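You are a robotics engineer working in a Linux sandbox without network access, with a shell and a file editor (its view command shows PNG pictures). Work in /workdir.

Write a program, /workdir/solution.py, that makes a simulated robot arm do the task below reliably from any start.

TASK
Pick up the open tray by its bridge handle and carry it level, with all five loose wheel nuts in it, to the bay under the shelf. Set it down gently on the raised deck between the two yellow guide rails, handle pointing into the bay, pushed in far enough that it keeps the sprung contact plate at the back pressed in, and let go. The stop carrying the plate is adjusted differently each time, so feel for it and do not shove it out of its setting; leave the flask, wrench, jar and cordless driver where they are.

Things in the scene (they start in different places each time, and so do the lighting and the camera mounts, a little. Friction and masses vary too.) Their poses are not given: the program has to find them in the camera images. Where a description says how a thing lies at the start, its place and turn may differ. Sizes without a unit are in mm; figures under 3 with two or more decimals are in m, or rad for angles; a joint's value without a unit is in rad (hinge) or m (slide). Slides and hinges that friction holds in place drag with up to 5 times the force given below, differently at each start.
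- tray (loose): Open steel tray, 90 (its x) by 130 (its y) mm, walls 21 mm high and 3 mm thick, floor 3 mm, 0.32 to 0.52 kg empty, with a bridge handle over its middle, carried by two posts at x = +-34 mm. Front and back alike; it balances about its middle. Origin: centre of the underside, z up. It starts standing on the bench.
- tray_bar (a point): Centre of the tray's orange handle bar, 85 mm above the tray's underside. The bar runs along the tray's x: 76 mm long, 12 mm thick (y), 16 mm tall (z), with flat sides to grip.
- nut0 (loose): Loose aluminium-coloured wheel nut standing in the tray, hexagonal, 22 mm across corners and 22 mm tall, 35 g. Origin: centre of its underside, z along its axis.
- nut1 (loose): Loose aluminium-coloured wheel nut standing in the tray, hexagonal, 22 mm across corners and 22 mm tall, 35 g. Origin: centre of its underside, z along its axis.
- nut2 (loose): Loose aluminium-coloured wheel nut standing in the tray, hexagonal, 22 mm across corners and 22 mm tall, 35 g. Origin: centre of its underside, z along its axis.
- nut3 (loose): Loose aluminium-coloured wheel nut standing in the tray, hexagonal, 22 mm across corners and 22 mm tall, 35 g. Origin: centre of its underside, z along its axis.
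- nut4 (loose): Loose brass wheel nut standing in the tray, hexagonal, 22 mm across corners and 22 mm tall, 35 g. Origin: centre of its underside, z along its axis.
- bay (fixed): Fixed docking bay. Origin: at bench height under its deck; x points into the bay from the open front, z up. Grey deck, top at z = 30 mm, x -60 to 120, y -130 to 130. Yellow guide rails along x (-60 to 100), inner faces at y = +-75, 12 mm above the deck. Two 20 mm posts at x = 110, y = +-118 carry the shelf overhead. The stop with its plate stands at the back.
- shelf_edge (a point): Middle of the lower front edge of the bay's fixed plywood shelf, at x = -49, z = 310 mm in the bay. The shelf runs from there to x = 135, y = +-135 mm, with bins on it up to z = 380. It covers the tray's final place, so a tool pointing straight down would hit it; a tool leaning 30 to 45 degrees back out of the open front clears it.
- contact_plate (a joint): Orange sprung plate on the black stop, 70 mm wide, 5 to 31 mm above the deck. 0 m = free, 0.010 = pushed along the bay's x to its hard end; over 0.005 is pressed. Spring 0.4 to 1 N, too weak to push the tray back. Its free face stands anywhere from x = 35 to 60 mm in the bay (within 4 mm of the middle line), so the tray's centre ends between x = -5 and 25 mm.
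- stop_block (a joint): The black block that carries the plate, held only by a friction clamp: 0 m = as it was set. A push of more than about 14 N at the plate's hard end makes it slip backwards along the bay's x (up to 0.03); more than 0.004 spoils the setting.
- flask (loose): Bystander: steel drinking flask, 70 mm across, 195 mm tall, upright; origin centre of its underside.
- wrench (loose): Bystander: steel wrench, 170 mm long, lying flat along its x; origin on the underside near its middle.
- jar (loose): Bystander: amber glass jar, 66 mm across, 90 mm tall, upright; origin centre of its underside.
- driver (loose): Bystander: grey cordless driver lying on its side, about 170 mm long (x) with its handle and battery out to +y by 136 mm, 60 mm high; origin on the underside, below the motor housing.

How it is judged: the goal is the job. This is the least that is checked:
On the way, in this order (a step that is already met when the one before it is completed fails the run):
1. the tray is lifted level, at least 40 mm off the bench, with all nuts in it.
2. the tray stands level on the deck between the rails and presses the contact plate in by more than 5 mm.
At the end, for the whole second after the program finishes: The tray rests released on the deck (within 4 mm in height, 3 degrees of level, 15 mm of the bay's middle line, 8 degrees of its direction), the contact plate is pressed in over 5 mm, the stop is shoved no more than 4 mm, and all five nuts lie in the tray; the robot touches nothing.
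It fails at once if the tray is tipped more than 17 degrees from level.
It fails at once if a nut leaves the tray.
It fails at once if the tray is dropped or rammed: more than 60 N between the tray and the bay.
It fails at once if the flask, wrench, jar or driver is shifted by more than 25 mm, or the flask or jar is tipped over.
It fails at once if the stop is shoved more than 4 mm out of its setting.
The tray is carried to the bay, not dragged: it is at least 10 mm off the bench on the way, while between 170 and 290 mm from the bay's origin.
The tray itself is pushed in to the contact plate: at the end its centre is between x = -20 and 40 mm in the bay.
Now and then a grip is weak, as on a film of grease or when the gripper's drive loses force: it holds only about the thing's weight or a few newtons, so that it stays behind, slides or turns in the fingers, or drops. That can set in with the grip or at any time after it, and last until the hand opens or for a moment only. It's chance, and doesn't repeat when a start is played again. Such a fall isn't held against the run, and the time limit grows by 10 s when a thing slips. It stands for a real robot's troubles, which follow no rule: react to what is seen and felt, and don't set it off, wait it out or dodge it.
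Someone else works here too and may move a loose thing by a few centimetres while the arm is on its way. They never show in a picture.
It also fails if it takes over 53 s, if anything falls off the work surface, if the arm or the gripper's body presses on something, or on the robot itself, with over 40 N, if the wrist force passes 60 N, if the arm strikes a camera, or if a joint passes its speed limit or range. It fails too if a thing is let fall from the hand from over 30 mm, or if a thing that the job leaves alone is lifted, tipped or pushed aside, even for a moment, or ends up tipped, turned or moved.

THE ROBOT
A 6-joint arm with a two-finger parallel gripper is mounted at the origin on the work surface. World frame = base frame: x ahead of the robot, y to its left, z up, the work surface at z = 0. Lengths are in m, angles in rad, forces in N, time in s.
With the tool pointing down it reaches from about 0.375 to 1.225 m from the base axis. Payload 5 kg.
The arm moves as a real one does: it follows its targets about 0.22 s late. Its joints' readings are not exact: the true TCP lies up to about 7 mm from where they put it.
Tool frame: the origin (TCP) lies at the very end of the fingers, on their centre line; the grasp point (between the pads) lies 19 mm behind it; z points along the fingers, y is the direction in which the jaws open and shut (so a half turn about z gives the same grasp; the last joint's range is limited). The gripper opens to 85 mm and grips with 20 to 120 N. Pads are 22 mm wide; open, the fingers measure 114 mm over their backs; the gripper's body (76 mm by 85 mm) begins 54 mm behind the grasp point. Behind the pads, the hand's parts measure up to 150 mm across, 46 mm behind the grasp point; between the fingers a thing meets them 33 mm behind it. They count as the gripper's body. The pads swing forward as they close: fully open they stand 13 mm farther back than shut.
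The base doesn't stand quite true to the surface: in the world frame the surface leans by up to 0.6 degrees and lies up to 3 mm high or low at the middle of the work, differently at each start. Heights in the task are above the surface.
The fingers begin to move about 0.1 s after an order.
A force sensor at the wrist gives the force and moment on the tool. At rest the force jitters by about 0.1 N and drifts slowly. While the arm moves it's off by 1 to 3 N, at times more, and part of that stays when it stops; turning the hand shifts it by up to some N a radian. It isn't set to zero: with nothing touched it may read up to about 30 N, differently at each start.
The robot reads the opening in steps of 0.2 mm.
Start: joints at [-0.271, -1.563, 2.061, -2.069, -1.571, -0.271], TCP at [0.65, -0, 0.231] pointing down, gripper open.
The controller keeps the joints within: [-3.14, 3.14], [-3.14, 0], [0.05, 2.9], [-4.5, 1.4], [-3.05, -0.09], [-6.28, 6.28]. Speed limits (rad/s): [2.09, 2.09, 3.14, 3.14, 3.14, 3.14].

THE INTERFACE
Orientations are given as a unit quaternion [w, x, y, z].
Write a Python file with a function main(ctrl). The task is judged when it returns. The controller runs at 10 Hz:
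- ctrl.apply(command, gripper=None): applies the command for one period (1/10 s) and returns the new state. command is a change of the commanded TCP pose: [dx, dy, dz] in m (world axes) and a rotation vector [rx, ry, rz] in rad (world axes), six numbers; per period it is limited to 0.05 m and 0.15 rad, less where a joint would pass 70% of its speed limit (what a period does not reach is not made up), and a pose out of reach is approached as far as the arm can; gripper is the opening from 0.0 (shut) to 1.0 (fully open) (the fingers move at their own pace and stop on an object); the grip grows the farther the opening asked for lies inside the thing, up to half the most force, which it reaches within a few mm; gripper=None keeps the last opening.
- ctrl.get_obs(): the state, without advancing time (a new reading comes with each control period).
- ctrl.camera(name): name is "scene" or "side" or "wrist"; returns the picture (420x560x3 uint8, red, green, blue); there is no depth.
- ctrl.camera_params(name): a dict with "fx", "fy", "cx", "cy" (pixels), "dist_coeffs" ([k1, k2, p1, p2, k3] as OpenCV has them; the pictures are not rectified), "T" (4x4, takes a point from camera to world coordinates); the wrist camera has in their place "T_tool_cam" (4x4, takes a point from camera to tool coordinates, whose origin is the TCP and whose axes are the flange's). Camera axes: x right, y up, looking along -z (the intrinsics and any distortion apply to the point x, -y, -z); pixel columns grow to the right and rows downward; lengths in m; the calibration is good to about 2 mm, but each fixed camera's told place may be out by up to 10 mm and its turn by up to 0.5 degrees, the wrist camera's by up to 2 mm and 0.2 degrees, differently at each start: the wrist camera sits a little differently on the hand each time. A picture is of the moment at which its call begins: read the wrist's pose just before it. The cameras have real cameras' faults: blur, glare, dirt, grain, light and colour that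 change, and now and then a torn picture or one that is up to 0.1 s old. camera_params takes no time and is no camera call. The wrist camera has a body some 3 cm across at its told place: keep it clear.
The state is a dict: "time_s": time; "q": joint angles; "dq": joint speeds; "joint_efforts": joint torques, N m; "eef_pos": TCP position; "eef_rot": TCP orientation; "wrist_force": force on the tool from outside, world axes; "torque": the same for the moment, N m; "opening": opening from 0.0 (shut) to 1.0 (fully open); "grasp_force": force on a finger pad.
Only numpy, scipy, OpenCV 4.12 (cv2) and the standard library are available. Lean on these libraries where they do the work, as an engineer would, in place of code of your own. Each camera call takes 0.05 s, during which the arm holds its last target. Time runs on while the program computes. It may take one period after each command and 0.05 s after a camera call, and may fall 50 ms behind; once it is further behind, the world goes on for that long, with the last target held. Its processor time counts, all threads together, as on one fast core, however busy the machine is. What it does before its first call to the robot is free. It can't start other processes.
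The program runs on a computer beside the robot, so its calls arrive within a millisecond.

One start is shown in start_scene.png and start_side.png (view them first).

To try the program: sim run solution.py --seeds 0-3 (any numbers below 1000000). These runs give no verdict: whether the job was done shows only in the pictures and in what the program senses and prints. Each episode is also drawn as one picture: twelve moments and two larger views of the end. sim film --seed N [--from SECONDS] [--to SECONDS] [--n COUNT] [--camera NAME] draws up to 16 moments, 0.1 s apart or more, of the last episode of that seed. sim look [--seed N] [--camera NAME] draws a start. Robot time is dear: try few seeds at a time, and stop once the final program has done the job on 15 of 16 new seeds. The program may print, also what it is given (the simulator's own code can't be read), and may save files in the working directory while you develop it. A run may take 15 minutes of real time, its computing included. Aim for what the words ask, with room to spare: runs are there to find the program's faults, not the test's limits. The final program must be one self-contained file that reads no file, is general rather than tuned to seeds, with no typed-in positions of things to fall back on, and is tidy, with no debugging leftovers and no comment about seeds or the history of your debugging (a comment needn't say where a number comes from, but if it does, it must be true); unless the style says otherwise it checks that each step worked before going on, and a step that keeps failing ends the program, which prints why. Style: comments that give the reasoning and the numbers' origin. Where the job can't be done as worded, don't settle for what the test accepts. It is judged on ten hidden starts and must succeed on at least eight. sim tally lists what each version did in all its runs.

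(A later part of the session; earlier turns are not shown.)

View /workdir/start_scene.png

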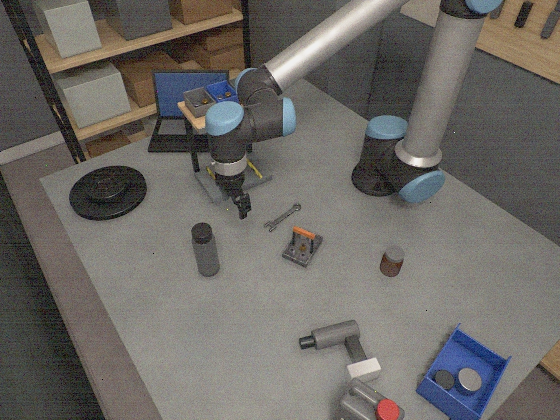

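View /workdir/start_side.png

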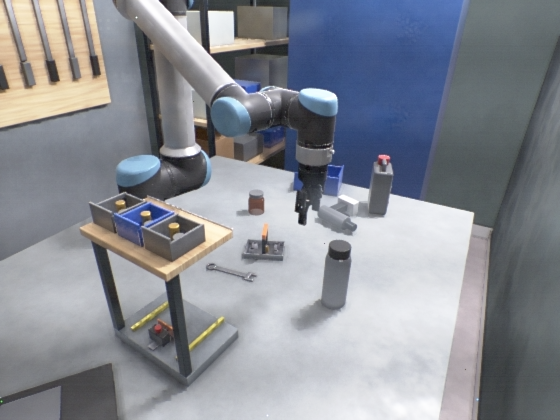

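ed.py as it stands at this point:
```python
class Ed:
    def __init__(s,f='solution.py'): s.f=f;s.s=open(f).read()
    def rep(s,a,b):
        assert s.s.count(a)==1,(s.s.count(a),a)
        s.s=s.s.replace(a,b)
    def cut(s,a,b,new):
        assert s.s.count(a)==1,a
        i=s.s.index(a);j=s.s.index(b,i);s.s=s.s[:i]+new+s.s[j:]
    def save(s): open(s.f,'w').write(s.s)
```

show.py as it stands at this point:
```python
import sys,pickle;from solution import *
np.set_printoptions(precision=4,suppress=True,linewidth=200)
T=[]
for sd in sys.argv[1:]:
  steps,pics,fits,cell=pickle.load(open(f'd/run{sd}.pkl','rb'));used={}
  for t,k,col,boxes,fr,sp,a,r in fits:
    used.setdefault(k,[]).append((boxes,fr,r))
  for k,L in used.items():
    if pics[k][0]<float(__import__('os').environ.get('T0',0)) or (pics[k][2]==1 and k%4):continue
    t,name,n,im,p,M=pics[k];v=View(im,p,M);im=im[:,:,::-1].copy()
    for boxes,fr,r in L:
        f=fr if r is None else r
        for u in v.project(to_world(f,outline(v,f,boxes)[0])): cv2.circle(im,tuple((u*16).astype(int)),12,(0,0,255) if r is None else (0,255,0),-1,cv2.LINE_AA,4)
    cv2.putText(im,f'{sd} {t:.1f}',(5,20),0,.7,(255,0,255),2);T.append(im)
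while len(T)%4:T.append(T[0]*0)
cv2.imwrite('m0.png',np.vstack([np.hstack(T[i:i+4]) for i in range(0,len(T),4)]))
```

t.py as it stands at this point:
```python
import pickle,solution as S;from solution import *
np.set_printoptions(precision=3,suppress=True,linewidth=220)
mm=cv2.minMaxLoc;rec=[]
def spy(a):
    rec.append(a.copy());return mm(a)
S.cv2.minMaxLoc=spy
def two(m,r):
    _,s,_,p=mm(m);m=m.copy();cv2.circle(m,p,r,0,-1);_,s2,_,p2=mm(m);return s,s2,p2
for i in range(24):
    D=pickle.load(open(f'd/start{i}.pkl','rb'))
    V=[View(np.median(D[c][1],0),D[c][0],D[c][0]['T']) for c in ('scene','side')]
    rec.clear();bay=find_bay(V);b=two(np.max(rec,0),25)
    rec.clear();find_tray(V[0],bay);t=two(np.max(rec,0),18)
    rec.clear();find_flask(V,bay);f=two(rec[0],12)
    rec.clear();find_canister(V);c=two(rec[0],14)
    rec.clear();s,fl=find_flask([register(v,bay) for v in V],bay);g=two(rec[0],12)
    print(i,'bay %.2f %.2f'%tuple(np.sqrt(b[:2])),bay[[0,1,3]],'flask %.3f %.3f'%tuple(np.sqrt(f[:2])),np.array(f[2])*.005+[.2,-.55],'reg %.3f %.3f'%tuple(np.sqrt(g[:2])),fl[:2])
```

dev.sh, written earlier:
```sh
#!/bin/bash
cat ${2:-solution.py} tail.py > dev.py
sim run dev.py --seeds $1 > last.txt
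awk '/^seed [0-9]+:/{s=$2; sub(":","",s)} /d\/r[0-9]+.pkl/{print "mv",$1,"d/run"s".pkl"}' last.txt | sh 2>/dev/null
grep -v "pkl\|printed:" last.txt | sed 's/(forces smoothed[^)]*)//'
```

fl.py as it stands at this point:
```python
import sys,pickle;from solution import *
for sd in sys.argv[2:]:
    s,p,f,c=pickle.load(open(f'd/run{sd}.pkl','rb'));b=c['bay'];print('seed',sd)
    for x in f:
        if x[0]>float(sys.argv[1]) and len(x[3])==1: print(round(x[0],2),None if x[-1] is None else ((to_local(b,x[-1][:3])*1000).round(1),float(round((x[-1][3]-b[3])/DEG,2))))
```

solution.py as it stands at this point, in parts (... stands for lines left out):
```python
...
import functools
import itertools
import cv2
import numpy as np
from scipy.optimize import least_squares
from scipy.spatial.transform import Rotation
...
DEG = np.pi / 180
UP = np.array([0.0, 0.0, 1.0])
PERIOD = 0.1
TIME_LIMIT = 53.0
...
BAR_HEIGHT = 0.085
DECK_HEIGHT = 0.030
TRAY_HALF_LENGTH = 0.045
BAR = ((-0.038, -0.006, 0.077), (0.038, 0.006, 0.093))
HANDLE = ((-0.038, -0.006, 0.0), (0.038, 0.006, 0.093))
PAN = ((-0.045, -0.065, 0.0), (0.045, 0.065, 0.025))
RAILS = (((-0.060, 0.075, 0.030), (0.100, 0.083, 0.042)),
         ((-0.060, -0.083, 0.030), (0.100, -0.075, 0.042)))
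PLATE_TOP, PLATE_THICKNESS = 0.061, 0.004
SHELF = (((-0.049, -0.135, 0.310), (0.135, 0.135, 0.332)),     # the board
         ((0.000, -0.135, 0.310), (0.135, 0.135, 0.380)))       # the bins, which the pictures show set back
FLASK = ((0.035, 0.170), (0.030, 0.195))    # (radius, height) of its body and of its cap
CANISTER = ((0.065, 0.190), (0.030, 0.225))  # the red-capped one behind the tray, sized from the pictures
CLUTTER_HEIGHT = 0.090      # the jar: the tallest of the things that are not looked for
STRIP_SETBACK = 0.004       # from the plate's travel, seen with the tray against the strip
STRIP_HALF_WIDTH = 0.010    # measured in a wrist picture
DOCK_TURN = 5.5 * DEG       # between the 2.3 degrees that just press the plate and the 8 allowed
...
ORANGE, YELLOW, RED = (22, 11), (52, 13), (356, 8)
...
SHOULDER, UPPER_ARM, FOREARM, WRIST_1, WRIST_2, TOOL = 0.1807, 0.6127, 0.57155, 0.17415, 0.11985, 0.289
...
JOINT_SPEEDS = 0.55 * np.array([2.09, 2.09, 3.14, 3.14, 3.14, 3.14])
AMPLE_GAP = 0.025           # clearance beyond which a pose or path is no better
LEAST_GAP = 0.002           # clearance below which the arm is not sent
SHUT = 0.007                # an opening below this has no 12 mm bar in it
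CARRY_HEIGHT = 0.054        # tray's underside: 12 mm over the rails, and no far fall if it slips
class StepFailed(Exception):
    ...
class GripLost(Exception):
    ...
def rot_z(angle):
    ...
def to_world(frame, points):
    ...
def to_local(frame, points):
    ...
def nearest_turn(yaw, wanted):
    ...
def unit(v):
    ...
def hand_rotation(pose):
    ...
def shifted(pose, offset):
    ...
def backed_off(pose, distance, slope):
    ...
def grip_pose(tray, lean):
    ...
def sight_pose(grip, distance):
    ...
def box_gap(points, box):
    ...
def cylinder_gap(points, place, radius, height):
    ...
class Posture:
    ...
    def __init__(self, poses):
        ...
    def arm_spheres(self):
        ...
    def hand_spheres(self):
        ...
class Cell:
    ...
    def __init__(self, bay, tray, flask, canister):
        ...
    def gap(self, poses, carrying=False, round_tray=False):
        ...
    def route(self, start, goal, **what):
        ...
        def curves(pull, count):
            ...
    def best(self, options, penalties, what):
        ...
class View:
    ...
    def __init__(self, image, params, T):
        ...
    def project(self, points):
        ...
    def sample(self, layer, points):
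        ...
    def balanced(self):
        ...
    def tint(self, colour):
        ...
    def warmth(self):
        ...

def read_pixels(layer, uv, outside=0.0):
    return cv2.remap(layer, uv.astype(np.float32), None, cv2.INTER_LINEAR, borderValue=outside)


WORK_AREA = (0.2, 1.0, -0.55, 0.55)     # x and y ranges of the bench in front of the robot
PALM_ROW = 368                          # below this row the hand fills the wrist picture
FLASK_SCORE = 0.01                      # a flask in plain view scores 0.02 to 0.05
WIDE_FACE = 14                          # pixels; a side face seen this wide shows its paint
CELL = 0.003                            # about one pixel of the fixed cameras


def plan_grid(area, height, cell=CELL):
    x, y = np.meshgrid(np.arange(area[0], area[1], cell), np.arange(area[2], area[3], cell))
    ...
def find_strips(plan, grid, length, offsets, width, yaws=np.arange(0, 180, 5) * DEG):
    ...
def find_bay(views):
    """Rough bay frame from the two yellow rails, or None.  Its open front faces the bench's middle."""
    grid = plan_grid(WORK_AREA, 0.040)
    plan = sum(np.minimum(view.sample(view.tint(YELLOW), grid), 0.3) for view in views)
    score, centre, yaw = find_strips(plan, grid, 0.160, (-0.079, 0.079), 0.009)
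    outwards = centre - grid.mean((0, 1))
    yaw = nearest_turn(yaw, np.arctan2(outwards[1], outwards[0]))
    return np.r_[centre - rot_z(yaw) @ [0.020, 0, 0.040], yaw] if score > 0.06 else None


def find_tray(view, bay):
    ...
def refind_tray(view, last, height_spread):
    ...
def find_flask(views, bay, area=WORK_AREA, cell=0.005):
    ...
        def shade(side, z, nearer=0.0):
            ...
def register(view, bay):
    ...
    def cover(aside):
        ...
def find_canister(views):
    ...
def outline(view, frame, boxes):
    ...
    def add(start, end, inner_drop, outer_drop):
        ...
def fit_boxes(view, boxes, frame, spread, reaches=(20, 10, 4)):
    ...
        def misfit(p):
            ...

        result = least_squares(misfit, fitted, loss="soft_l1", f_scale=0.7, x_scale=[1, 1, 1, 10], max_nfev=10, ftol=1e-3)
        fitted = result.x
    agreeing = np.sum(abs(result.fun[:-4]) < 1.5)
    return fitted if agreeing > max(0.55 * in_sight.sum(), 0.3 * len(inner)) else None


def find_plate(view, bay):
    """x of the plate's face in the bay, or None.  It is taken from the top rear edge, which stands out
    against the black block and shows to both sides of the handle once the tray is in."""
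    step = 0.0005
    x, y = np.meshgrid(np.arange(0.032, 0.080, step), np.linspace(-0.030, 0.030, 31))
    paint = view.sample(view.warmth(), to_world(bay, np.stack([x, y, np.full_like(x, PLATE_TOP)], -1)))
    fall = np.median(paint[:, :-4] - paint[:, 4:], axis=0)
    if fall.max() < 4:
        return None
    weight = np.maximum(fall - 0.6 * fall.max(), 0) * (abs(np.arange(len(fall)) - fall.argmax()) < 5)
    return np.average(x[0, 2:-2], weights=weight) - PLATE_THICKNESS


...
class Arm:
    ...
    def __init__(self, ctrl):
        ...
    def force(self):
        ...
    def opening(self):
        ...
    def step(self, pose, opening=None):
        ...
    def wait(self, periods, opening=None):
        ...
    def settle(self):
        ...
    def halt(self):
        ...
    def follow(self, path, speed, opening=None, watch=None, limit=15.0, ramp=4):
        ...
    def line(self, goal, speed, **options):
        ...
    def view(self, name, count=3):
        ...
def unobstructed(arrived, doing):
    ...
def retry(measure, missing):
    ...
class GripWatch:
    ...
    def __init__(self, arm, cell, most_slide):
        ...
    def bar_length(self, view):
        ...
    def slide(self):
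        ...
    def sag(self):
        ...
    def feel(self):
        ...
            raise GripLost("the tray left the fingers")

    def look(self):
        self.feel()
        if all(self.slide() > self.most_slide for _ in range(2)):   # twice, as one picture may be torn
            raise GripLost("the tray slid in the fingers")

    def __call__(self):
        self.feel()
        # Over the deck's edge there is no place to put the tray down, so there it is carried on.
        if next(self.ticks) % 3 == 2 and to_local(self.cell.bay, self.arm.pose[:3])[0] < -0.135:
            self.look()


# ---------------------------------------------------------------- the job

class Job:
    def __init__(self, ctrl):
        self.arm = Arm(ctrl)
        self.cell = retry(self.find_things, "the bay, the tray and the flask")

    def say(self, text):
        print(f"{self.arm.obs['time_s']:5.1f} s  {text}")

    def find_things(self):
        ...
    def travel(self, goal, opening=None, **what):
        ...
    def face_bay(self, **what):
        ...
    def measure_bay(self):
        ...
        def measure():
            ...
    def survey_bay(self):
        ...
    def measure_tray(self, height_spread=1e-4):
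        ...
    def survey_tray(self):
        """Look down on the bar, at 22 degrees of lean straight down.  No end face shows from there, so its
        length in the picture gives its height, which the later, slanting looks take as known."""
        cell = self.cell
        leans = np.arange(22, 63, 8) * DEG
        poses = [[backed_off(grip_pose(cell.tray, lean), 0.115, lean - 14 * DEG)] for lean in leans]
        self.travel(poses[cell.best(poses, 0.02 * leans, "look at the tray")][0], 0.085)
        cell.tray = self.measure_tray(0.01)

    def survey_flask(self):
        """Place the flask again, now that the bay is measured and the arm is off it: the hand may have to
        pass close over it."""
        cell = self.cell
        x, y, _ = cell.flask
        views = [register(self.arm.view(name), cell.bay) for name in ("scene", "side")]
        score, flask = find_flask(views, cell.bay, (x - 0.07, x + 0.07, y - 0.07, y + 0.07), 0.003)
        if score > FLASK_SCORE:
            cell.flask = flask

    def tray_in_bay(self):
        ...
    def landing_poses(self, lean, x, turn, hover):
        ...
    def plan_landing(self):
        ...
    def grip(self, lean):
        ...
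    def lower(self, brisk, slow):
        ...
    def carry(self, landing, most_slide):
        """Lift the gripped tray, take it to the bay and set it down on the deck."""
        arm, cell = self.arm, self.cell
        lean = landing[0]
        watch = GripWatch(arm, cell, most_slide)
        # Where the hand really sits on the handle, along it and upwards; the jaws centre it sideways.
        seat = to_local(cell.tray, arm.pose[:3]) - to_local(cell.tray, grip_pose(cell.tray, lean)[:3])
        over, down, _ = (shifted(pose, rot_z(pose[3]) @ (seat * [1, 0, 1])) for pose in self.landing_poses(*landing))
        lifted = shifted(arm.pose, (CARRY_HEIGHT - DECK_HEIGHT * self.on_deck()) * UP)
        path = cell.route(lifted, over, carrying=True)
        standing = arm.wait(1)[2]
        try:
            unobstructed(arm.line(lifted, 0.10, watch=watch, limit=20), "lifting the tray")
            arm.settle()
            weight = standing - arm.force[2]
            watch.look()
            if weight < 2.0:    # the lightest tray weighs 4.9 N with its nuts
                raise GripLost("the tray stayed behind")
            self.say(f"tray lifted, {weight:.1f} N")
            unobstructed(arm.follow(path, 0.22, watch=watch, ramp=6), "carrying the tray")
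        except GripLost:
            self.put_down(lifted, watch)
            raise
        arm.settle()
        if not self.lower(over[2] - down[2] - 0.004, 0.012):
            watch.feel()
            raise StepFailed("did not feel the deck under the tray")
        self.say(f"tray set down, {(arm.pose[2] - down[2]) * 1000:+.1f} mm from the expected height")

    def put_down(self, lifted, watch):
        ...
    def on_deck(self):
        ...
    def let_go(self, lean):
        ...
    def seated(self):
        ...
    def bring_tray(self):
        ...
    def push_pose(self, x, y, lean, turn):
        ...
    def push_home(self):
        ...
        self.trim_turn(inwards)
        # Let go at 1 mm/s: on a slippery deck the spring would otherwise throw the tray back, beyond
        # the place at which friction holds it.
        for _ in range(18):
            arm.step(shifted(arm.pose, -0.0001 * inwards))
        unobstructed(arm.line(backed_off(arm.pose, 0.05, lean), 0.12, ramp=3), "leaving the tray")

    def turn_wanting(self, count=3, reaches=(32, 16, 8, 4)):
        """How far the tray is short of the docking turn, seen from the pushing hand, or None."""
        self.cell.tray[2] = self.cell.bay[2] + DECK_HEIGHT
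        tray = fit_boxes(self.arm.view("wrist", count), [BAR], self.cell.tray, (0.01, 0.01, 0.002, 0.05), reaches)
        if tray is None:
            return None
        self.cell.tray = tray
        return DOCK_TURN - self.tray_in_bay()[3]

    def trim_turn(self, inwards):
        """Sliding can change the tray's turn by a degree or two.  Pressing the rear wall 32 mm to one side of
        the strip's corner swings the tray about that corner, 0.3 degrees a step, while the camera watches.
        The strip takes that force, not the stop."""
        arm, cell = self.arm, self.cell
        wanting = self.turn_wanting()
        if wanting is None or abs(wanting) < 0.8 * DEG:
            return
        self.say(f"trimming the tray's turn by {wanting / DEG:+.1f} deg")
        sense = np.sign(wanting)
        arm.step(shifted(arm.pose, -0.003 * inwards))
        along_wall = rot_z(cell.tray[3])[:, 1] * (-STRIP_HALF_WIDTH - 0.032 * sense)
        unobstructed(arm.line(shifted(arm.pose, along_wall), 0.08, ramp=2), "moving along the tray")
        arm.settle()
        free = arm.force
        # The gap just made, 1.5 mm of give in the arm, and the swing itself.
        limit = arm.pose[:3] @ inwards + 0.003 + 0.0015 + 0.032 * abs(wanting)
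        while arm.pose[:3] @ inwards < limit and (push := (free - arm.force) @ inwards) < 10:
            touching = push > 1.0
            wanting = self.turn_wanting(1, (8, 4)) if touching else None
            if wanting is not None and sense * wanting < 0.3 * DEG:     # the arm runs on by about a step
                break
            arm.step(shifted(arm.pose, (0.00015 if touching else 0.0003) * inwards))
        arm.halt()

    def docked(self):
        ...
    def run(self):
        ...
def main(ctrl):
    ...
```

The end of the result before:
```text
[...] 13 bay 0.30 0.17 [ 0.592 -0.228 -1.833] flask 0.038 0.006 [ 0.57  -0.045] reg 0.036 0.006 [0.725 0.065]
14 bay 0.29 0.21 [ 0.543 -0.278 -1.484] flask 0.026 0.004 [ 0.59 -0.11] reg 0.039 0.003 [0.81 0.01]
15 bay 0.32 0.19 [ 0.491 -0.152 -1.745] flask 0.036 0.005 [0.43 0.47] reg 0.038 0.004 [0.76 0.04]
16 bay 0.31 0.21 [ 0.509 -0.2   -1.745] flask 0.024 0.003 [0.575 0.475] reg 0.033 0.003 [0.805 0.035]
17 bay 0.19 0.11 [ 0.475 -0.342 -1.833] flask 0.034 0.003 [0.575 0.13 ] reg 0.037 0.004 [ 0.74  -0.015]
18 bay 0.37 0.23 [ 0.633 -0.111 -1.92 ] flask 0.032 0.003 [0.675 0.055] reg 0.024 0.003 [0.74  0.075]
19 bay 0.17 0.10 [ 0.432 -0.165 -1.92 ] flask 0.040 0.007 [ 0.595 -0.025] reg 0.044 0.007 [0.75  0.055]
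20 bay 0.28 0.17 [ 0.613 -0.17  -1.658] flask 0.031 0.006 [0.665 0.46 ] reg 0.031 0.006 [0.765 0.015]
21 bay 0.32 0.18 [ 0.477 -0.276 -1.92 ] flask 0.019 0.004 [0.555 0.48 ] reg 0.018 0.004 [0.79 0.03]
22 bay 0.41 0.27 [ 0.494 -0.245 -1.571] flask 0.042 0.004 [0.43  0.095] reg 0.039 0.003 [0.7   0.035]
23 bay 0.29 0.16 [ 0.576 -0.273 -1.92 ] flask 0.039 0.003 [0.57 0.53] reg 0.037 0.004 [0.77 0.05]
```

```bash
cd /workdir; python3 - <<'E'
from ed import Ed
import shutil
e=Ed();e.rep('FLASK_SCORE = 0.01 ','FLASK_SCORE = 0.008');e.rep('yaw] if score > 0.06','yaw] if score > 0.04');e.save()
for m in 'abc':
    shutil.copy('solution.py',f'exp{m}.py');e=Ed(f'exp{m}.py')
    e.rep('class Job:','N=[0]\nclass Job:')
    if m=='a': e.rep('''    def __call__(self):
''','''    def __call__(self):
        if self.arm.pose[1]<0.03 and not N[0]:
            N[0]=1;raise GripLost("INJECTED slide")
''')
    if m=='b':
        e.rep('''    def __call__(self):
''','''    def __call__(self):
        if self.arm.pose[1]<0.05 and N[0]<3:
            N[0]+=1;self.arm.ctrl.apply(np.zeros(6),0.25 if N[0]<3 else 0.0);print("INJECTED drop")
''')
        e.rep("path = cell.route(lifted, over, carrying=True)","path = cell.route(lifted, over, carrying=True)\n        if not N[0]:path[:,2]-=.027*np.clip(np.linspace(0,6,60),0,1);watch.most_slide=1")
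    if m=='c': e.rep('''        if not self.lower(over[2]''','''        if not N[0]:
            N[0]=1;arm.wait(3,.025);arm.wait(1,0.0);print("INJECTED drop")
        if not self.lower(over[2]''')
    e.save()
E
(./dev.sh 19 expa.py; ./dev.sh 21 expb.py; ./dev.sh 22 expc.py) | grep -v "flask 0\|bay measured"
```

```text
seed 19: ran (45.37 s, 0.62 s of it while the program computed)
  peaks : {'wrist_N': 12.85, 'joint_speed': 0.54}
          gap look into the bay [48.]
          gap look at the tray [226.]
          gap set the tray down [65. 93. 28. 29. 80.]
      5.1 s  lean 66 deg, landing at x = -42 mm, turned 5.5 deg
     11.9 s  tray lifted, 6.1 N
     16.4 s  INJECTED slide
          gap leave the handle [98.]
          gap look at the tray [87.]
          gap set the tray down [ 66. 112.  28.  29.  80.]
     19.4 s  lean 66 deg, landing at x = -42 mm, turned 5.5 deg
     24.9 s  tray lifted, 5.9 N
     29.5 s  tray set down, +1.4 mm from the expected height
          gap leave the handle [77.]
          gap push the tray in [40. 36. 31.]
     31.1 s  pushing with lean 46 deg, turned 25 deg
     39.1 s  stop felt +5.5 mm from where it was seen
          gap look into the bay [49.]
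     43.9 s  plate pressed 7.3 mm, tray +1.1 mm off the middle, turned 5.3 deg
    done: the tray is docked
          slides 0.0 -0.5 -0.5 0.0 -0.5 -0.5 0.0 0.5 0.0 0.5 0.5 0.5 0.5
seed 19 drawn, picture: /workdir/pics/film_57_19.png
1 run
seed 21: ran (43.68 s, 0.53 s of it while the program computed)
  peaks : {'wrist_N': 10.0, 'joint_speed': 0.44}
          gap look into the bay [52.]
          gap look at the tray [296.]
          gap set the tray down [92. 96. 27. 35. 67.]
      5.6 s  lean 60 deg, landing at x = -22 mm, turned 5.5 deg
     11.4 s  tray lifted, 7.6 N
    INJECTED drop
    INJECTED drop
    INJECTED drop
     14.5 s  the tray left the fingers
          gap leave the handle [153.]
          gap look at the tray [155.]
          gap set the tray down [ 95. 145.  27.  35.  67.]
     17.5 s  lean 60 deg, landing at x = -22 mm, turned 5.5 deg
     23.0 s  tray lifted, 8.1 N
     27.9 s  tray set down, +8.2 mm from the expected height
          gap leave the handle [65.]
          gap push the tray in [59. 51. 28.]
     29.5 s  pushing with lean 50 deg, turned 0 deg
     37.3 s  stop felt +4.6 mm from where it was seen
          gap look into the bay [51.]
     42.2 s  plate pressed 5.9 mm, tray -1.9 mm off the middle, turned 2.8 deg
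    done: the tray is docked
          slides 0.0 -0.5 -0.5 -0.5 0.0 -0.5 0.0 -0.5 28.0 -0.5 -0.5 -0.5 -0.5 -0.5 -0.5 -0.5
seed 21 drawn, picture: /workdir/pics/film_58_21.png
1 run
seed 22: ran (32.33 s, 0.63 s of it while the program computed)
  peaks : {'wrist_N': 9.81, 'joint_speed': 0.42}
          gap look into the bay [75.]
          gap look at the tray [229.]
          gap set the tray down [104. 166.  29.  49.  66.]
      5.6 s  lean 52 deg, landing at x = -22 mm, turned 5.5 deg
     11.8 s  tray lifted, 6.5 N
    INJECTED drop
     17.0 s  the tray left the fingers
          gap leave the handle [62.]
          gap push the tray in [61. 58. 52.]
     18.6 s  pushing with lean 46 deg, turned 0 deg
     25.9 s  stop felt +5.2 mm from where it was seen
          gap look into the bay [75.]
     30.9 s  plate pressed 6.9 mm, tray -0.9 mm off the middle, turned 5.7 deg
    done: the tray is docked
          slides 0.0 0.0 0.0 0.0 0.0 0.0 0.0 0.0 0.0 0.0 0.0
seed 22 drawn, picture: /workdir/pics/film_59_22.png
1 run
```

```bash
cd /workdir; python3 fl.py 4 21 19 | head -40; T0=4 python3 show.py 21
```

View /workdir/m0.png

View /workdir/pics/film_57_19.png

```text
seed 21
5.78 (array([-500.8, -229.7,   -2.3]), -1.0)
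7.62 (array([-502.5, -230.8,   -2.4]), -0.49)
8.88 (array([-504.5, -231. ,   -2.4]), -0.8)
17.62 (array([-308. , -137.4,    0.7]), 1.75)
19.18 (array([-311.5, -139.2,    0.6]), 2.3)
20.43 (array([-314.6, -139.8,    0.6]), 1.98)
29.68 (array([-19.4,   0.1,  30. ]), 5.89)
32.92 (array([21.7,  6. , 29.9]), 11.75)
37.58 None
42.33 (array([17.1, -1.8, 29.9]), 2.89)
seed 19
5.27 (array([-383.3,  -81.2,    2.9]), 12.41)
7.22 (array([-375.9,  -80.7,    2.9]), 12.94)
8.57 (array([-386.8,  -83.9,    2.9]), 13.28)
9.42 (array([-386.9,  -84.2,    2.9]), 13.46)
19.52 (array([-199.7,  -35.9,    4.6]), 8.71)
21.07 (array([-195.1,  -36.1,    4.5]), 9.03)
22.42 (array([-198.1,  -37.3,    4.5]), 9.99)
31.27 (array([-37. ,   0.5,  30. ]), 6.03)
34.32 (array([ 6.7, -4.3, 30. ]), 7.48)
39.37 (array([ 7.9, -2.7, 29.8]), 6.22)
44.02 (array([ 2.1,  1.3, 29.7]), 5.4)
```

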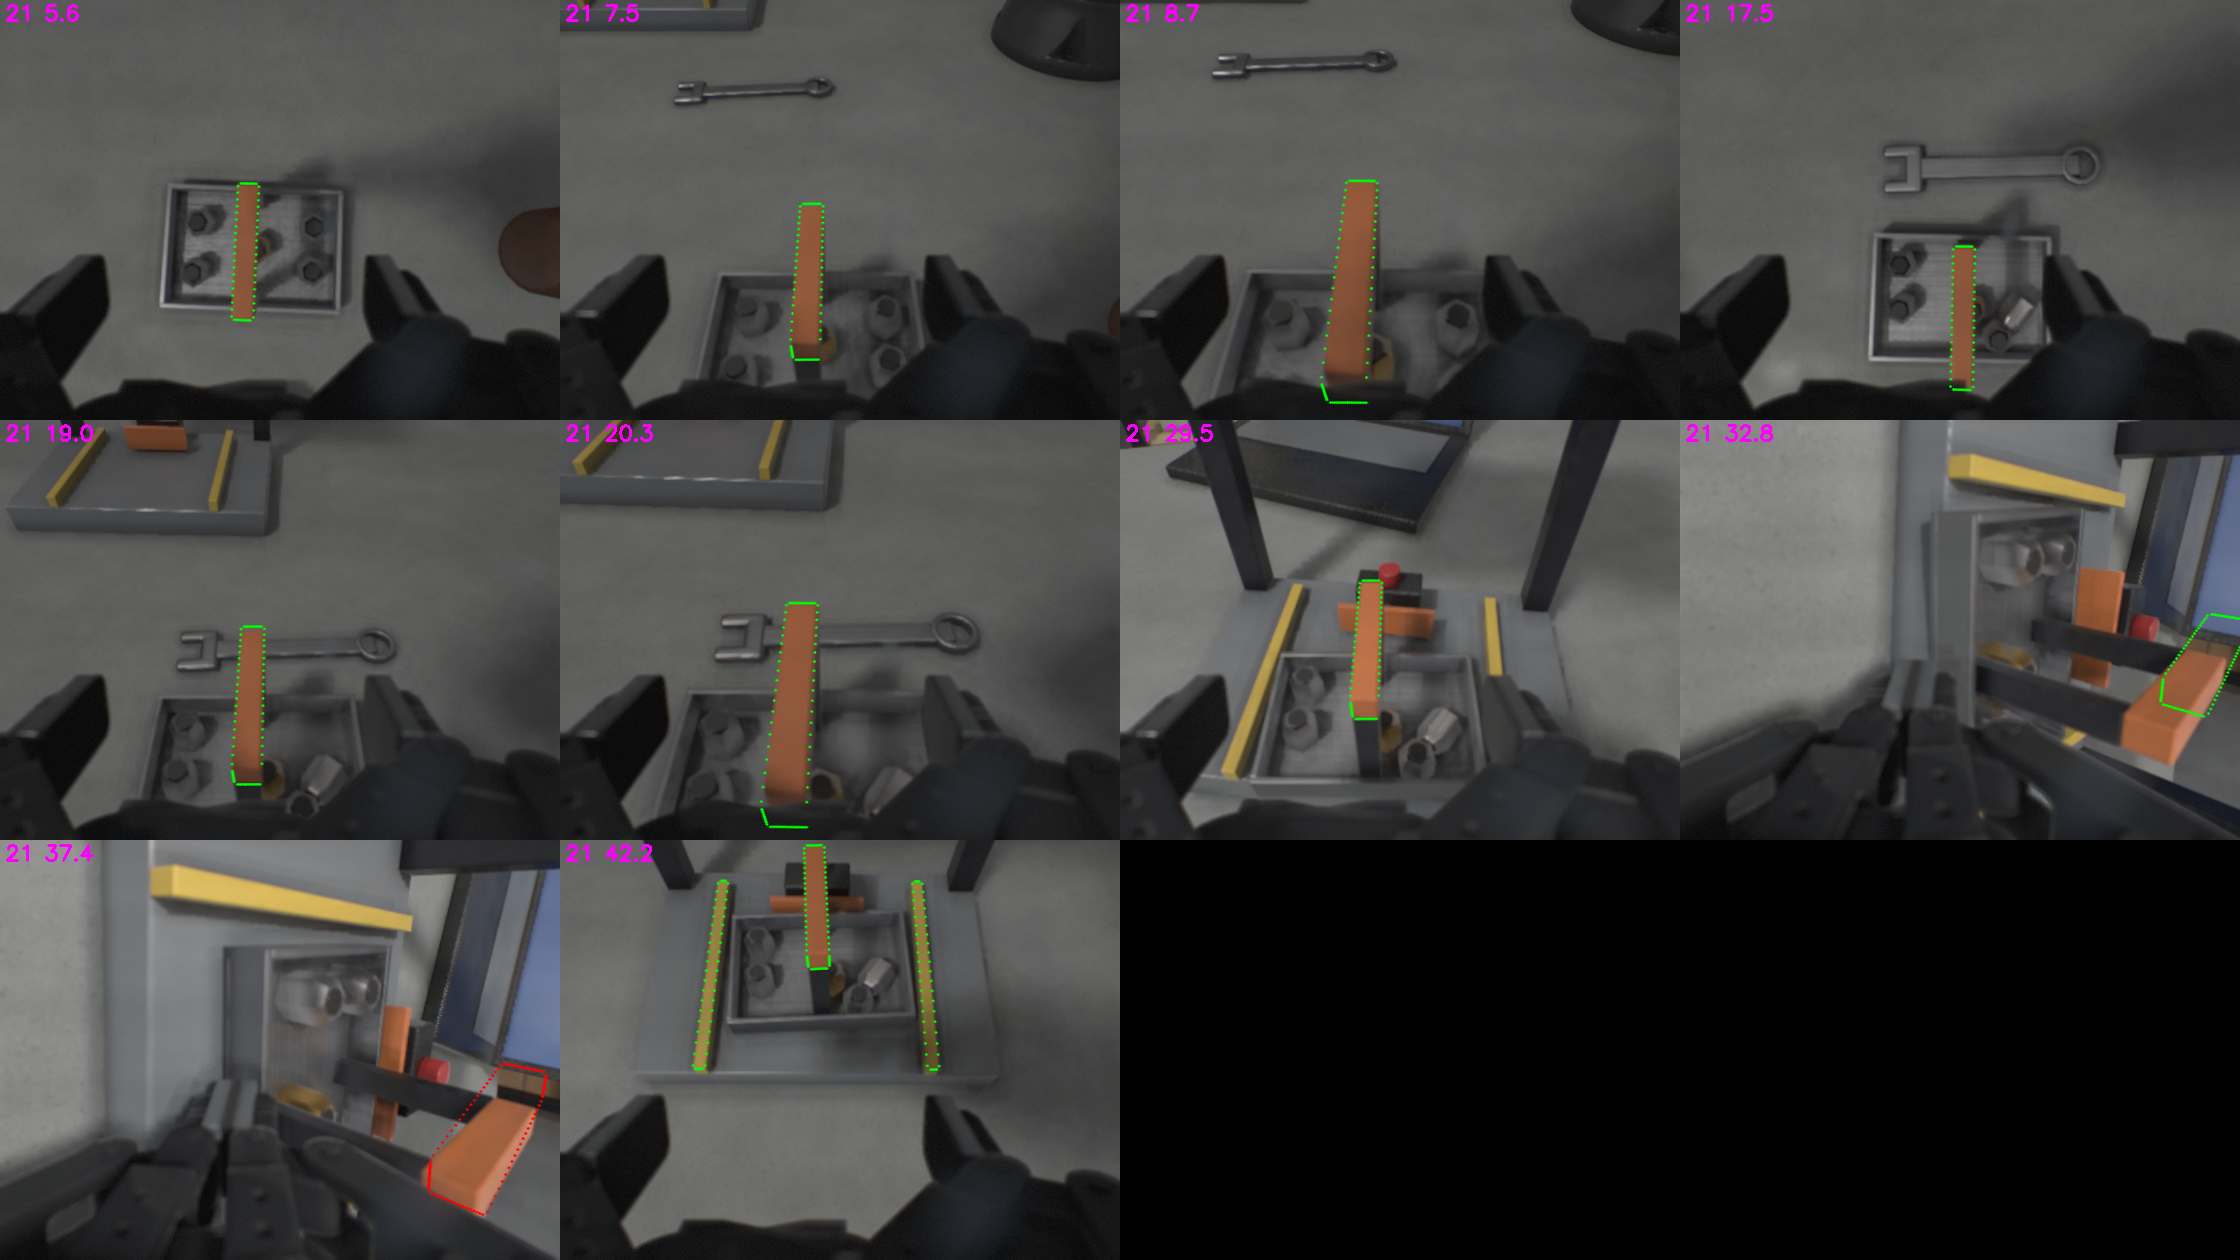

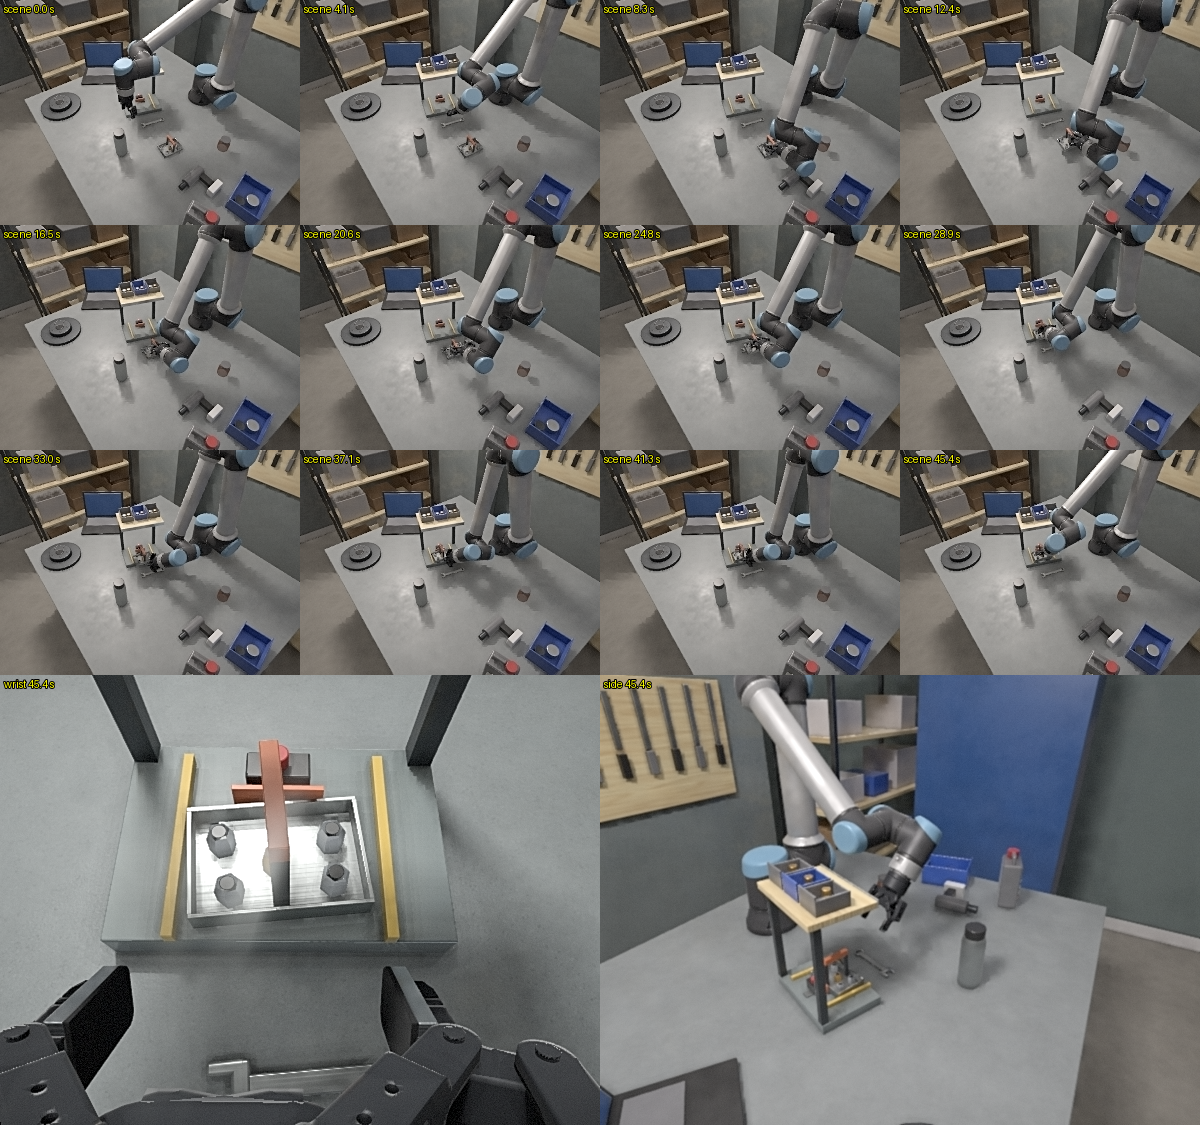

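```bash
cd /workdir; python3 - <<'E'
from ed import Ed
e=Ed()
e.rep('def find_plate(','''def align_bar(view, frame):
    """The frame, shifted by up to 10 mm, for which the bar's outline best parts orange from the rest.
    From close by that is 40 pixels, too far to search edge by edge against a cluttered background."""
    inner, outer, normals = outline(view, frame, [BAR])
    steps = np.arange(-0.010, 0.0101, 0.001)
    shifts = np.array(list(itertools.product(steps, steps, (-0.003, 0, 0.003))))
    orange = view.tint(ORANGE)
    inside, outside = (read_pixels(orange, view.project(to_world(frame, edge) + shifts[:, None]) + pixels * normals)
                       for edge, pixels in ((inner, -4), (outer, 4)))
    return frame + np.r_[shifts[(inside - outside).sum(1).argmax()], 0]


def find_plate(''')
e.cut('    def turn_wanting','    def trim_turn','''    def turn_wanting(self, tracking=False):
        """How far the tray is short of the docking turn, seen from the pushing hand, or None.
        While `tracking`, it has hardly moved since the last look."""
        cell = self.cell
        view = self.arm.view("wrist", 1 if tracking else 3)
        rough = cell.tray if tracking else align_bar(view, cell.tray)
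        tray = fit_boxes(view, [BAR], rough, (0.002, 0.002, 0.002, 0.05), (8, 4))
        if tray is None or np.linalg.norm(tray[:3] - rough[:3]) > 0.008:
            return None
        cell.tray = tray
        return DOCK_TURN - self.tray_in_bay()[3]

''')
e.rep('self.turn_wanting(1, (8, 4))','self.turn_wanting(tracking=True)')
e.cut('''        poses = [[backed_off(grip_pose(cell.tray, lean), 0.115''','    def survey_flask','''        for _ in range(2):
            poses = [[backed_off(grip_pose(cell.tray, lean), 0.115, lean - 14 * DEG)] for lean in leans]
            self.travel(poses[cell.best(poses, 0.02 * leans, "look at the tray")][0], 0.085)
            expected, cell.tray = cell.tray, self.measure_tray(0.01)
            if abs(to_local(expected, cell.tray[:3])[0]) < 0.022:   # else an end may have been out of sight
                break

''')
e.save()
E
cat > t.py <<'E'
import pickle,time;from solution import *
T=[]
for sd in [2,3,4,5,6,7,8,9,10,11,12,13,14,15,16,17,19,21,22]:
    s,p,f,c=pickle.load(open(f'd/run{sd}.pkl','rb'));b=c['bay']
    L=[x for x in f if x[0]>17 and len(x[3])==1 and x[5][0]==.01 and len(x[6][0])>2];fin=f[-1][-1];out=f'{sd} '
    letgo=[x for x in f if x[0]<L[0][0]][-1][-1];out+='letgo %.1f |'%((letgo[3]-b[3])/DEG)
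    for t,k,_,bx,fr,sp,a,r in L[:2]:
        if sd in(19,21) and t>36:fr=np.r_[to_world(b,[to_local(b,fin[:3])[0]+.005,-.003,.03]),b[3]+5.5*DEG]
        v=View(*p[k][3:]);t0=time.process_time();ro=align_bar(v,fr);q=fit_boxes(v,bx,ro,(.002,.002,.002,.05),(8,4));dt=time.process_time()-t0
        g=lambda z:'None' if z is None else '%s %.1f'%((to_local(b,z[:3])*1000-to_local(b,fr[:3])*1000).round(1),(z[3]-b[3])/DEG)
        out+=f' old {g(r)} new {g(q)} |'
        im=p[k][3][:,:,::-1].copy();z=ro if q is None else q
        for u in v.project(to_world(z,outline(v,z,bx)[0])): cv2.circle(im,tuple((u*16).astype(int)),12,(0,0,255) if q is None else (0,255,0),-1,cv2.LINE_AA,4)
        im=im[140:400,360:].copy();cv2.putText(im,str(sd),(5,20),0,.7,(255,0,255),2);T.append(im)
    print(out,'final %.1f'%((fin[3]-b[3])/DEG),'%.2f'%dt)
while len(T)%9:T.append(T[0]*0)
cv2.imwrite('m0.png',np.vstack([np.hstack(T[i:i+9]) for i in range(0,len(T),9)]))
E
OMP_NUM_THREADS=1 python3 t.py
```

View /workdir/m0.png

```text
2 letgo 5.2 | old [35.7 -4.5  0. ] 5.9 new [ 5.9 -4.5 -0.1] 5.9 | old [ 1.5  0.1 -0.1] 5.7 new [ 1.5  0.1 -0.4] 5.7 | final 4.1 0.05
3 letgo 5.7 | old [ 5.4 -3.5 -1.1] 4.5 new [ 6.1 -3.  -1.1] 3.5 | final 5.1 0.05
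4 letgo 5.8 | old [ 2.1 -2.2 -0. ] 3.8 new [ 2.  -1.8  0. ] 4.1 | final 5.0 0.03
5 letgo 5.6 | old [ 6.3 -1.9 -0. ] 5.4 new [ 7.  -1.8 -1.3] 4.2 | final 4.7 0.04
6 letgo 5.8 | old [38.3 -1.8  0. ] 5.1 new [ 4.7 -1.9 -0. ] 5.1 | old [-1.1  0.1  0.1] 5.0 new [-1.1  0.  -0.2] 5.0 | final 5.3 0.03
7 letgo 5.7 | old [61.1 -3.2  0. ] 5.2 new [ 2.7 -3.1 -1.1] 5.3 | old [-2.8  1.2  0. ] 6.8 new [-2.7  1.2 -0.6] 6.8 | final 5.5 0.03
8 letgo 5.7 | old [21.7 -2.8  0. ] 7.4 new [ 1.3 -3.7 -1.9] 5.2 | old [-3.3 -0.9  0. ] 4.3 new [-3.2 -1.  -1.9] 4.3 | final 4.6 0.03
9 letgo 5.8 | old [19.8 -1.7  0. ] 5.3 new [ 2.2 -1.8 -0.3] 5.3 | old [-2.5  0.5  0. ] 4.1 new [-2.4  0.5 -0.1] 4.1 | final 5.4 0.03
10 letgo 5.8 | old [50.7 -5.5  0. ] 5.7 new [ 6.8 -5.6 -2.8] 5.8 | old [ 1.6  0.5 -0.1] 6.1 new [ 1.6  0.4 -2.7] 6.1 | final 5.5 0.03
11 letgo 5.8 | old [44.6 -2.5  0. ] 4.6 new [ 3.7 -2.6  1.2] 4.7 | old [-1.5  0.7  0. ] 5.2 new [-1.4  0.6  1.1] 5.2 | final 5.8 0.03
12 letgo 6.3 | old [42.  -2.1  0. ] 4.7 new [ 4.6 -2.2 -2. ] 4.8 | old [-2.8  1.3  0. ] 4.7 new [-2.7  1.3 -1.4] 4.7 | final 5.8 0.03
13 letgo 5.6 | old [42.1 -1.8  0. ] 5.3 new [ 4.4 -1.9  0.2] 5.4 | old [-1.3  0.7 -0.2] 6.0 new [-1.2  0.7  0.1] 6.0 | final 5.8 0.03
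14 letgo 6.2 | old [31.9 -3.5  0. ] 5.4 new [ 5.2 -3.5 -1.4] 5.4 | old [-1.9  1.3  0.1] 5.7 new [-1.8  1.3 -0.9] 5.7 | final 6.2 0.03
15 letgo 5.7 | old [36.7 -4.7  0. ] 5.3 new [ 6.9 -4.7 -3.5] 5.3 | old [ 1.1  0.4 -0.5] 5.7 new [ 1.   0.4 -3.9] 5.7 | final 5.5 0.03
16 letgo 6.3 | old [21.8 -3.1  0. ] 4.3 new [ 3.7 -3.1 -0.3] 4.3 | old [-3.4  0.7  0. ] 4.1 new [-3.4  0.6 -0.2] 4.1 | final 5.0 0.03
17 letgo 5.1 | old [37.8 -2.9  0. ] 5.8 new [ 3.5 -3.  -1.6] 5.8 | old [-0.8  0.1  0.3] 4.9 new [-0.7  0.1 -1.7] 5.0 | final 4.8 0.03
19 letgo 6.0 | old [43.7 -4.9  0. ] 7.5 new [ 8.6 -4.8 -5. ] 7.4 | old [ 0.9  0.3 -0.2] 6.2 new [ 0.9  0.3 -3.8] 6.3 | final 5.4 0.03
21 letgo 5.9 | old [41.1  5.8 -0.1] 11.8 new [ 1.2 -1.4 -0.9] 4.8 | old None new [-1.1 -0.3 -1.2] 2.5 | final 2.9 0.03
22 letgo 6.2 | old [25.3 -4.   0. ] 6.0 new [ 5.5 -4.1 -1.5] 6.0 | old [-1.   1.  -0.4] 5.4 new [-0.9  0.9 -1.1] 5.5 | final 5.7 0.03
```

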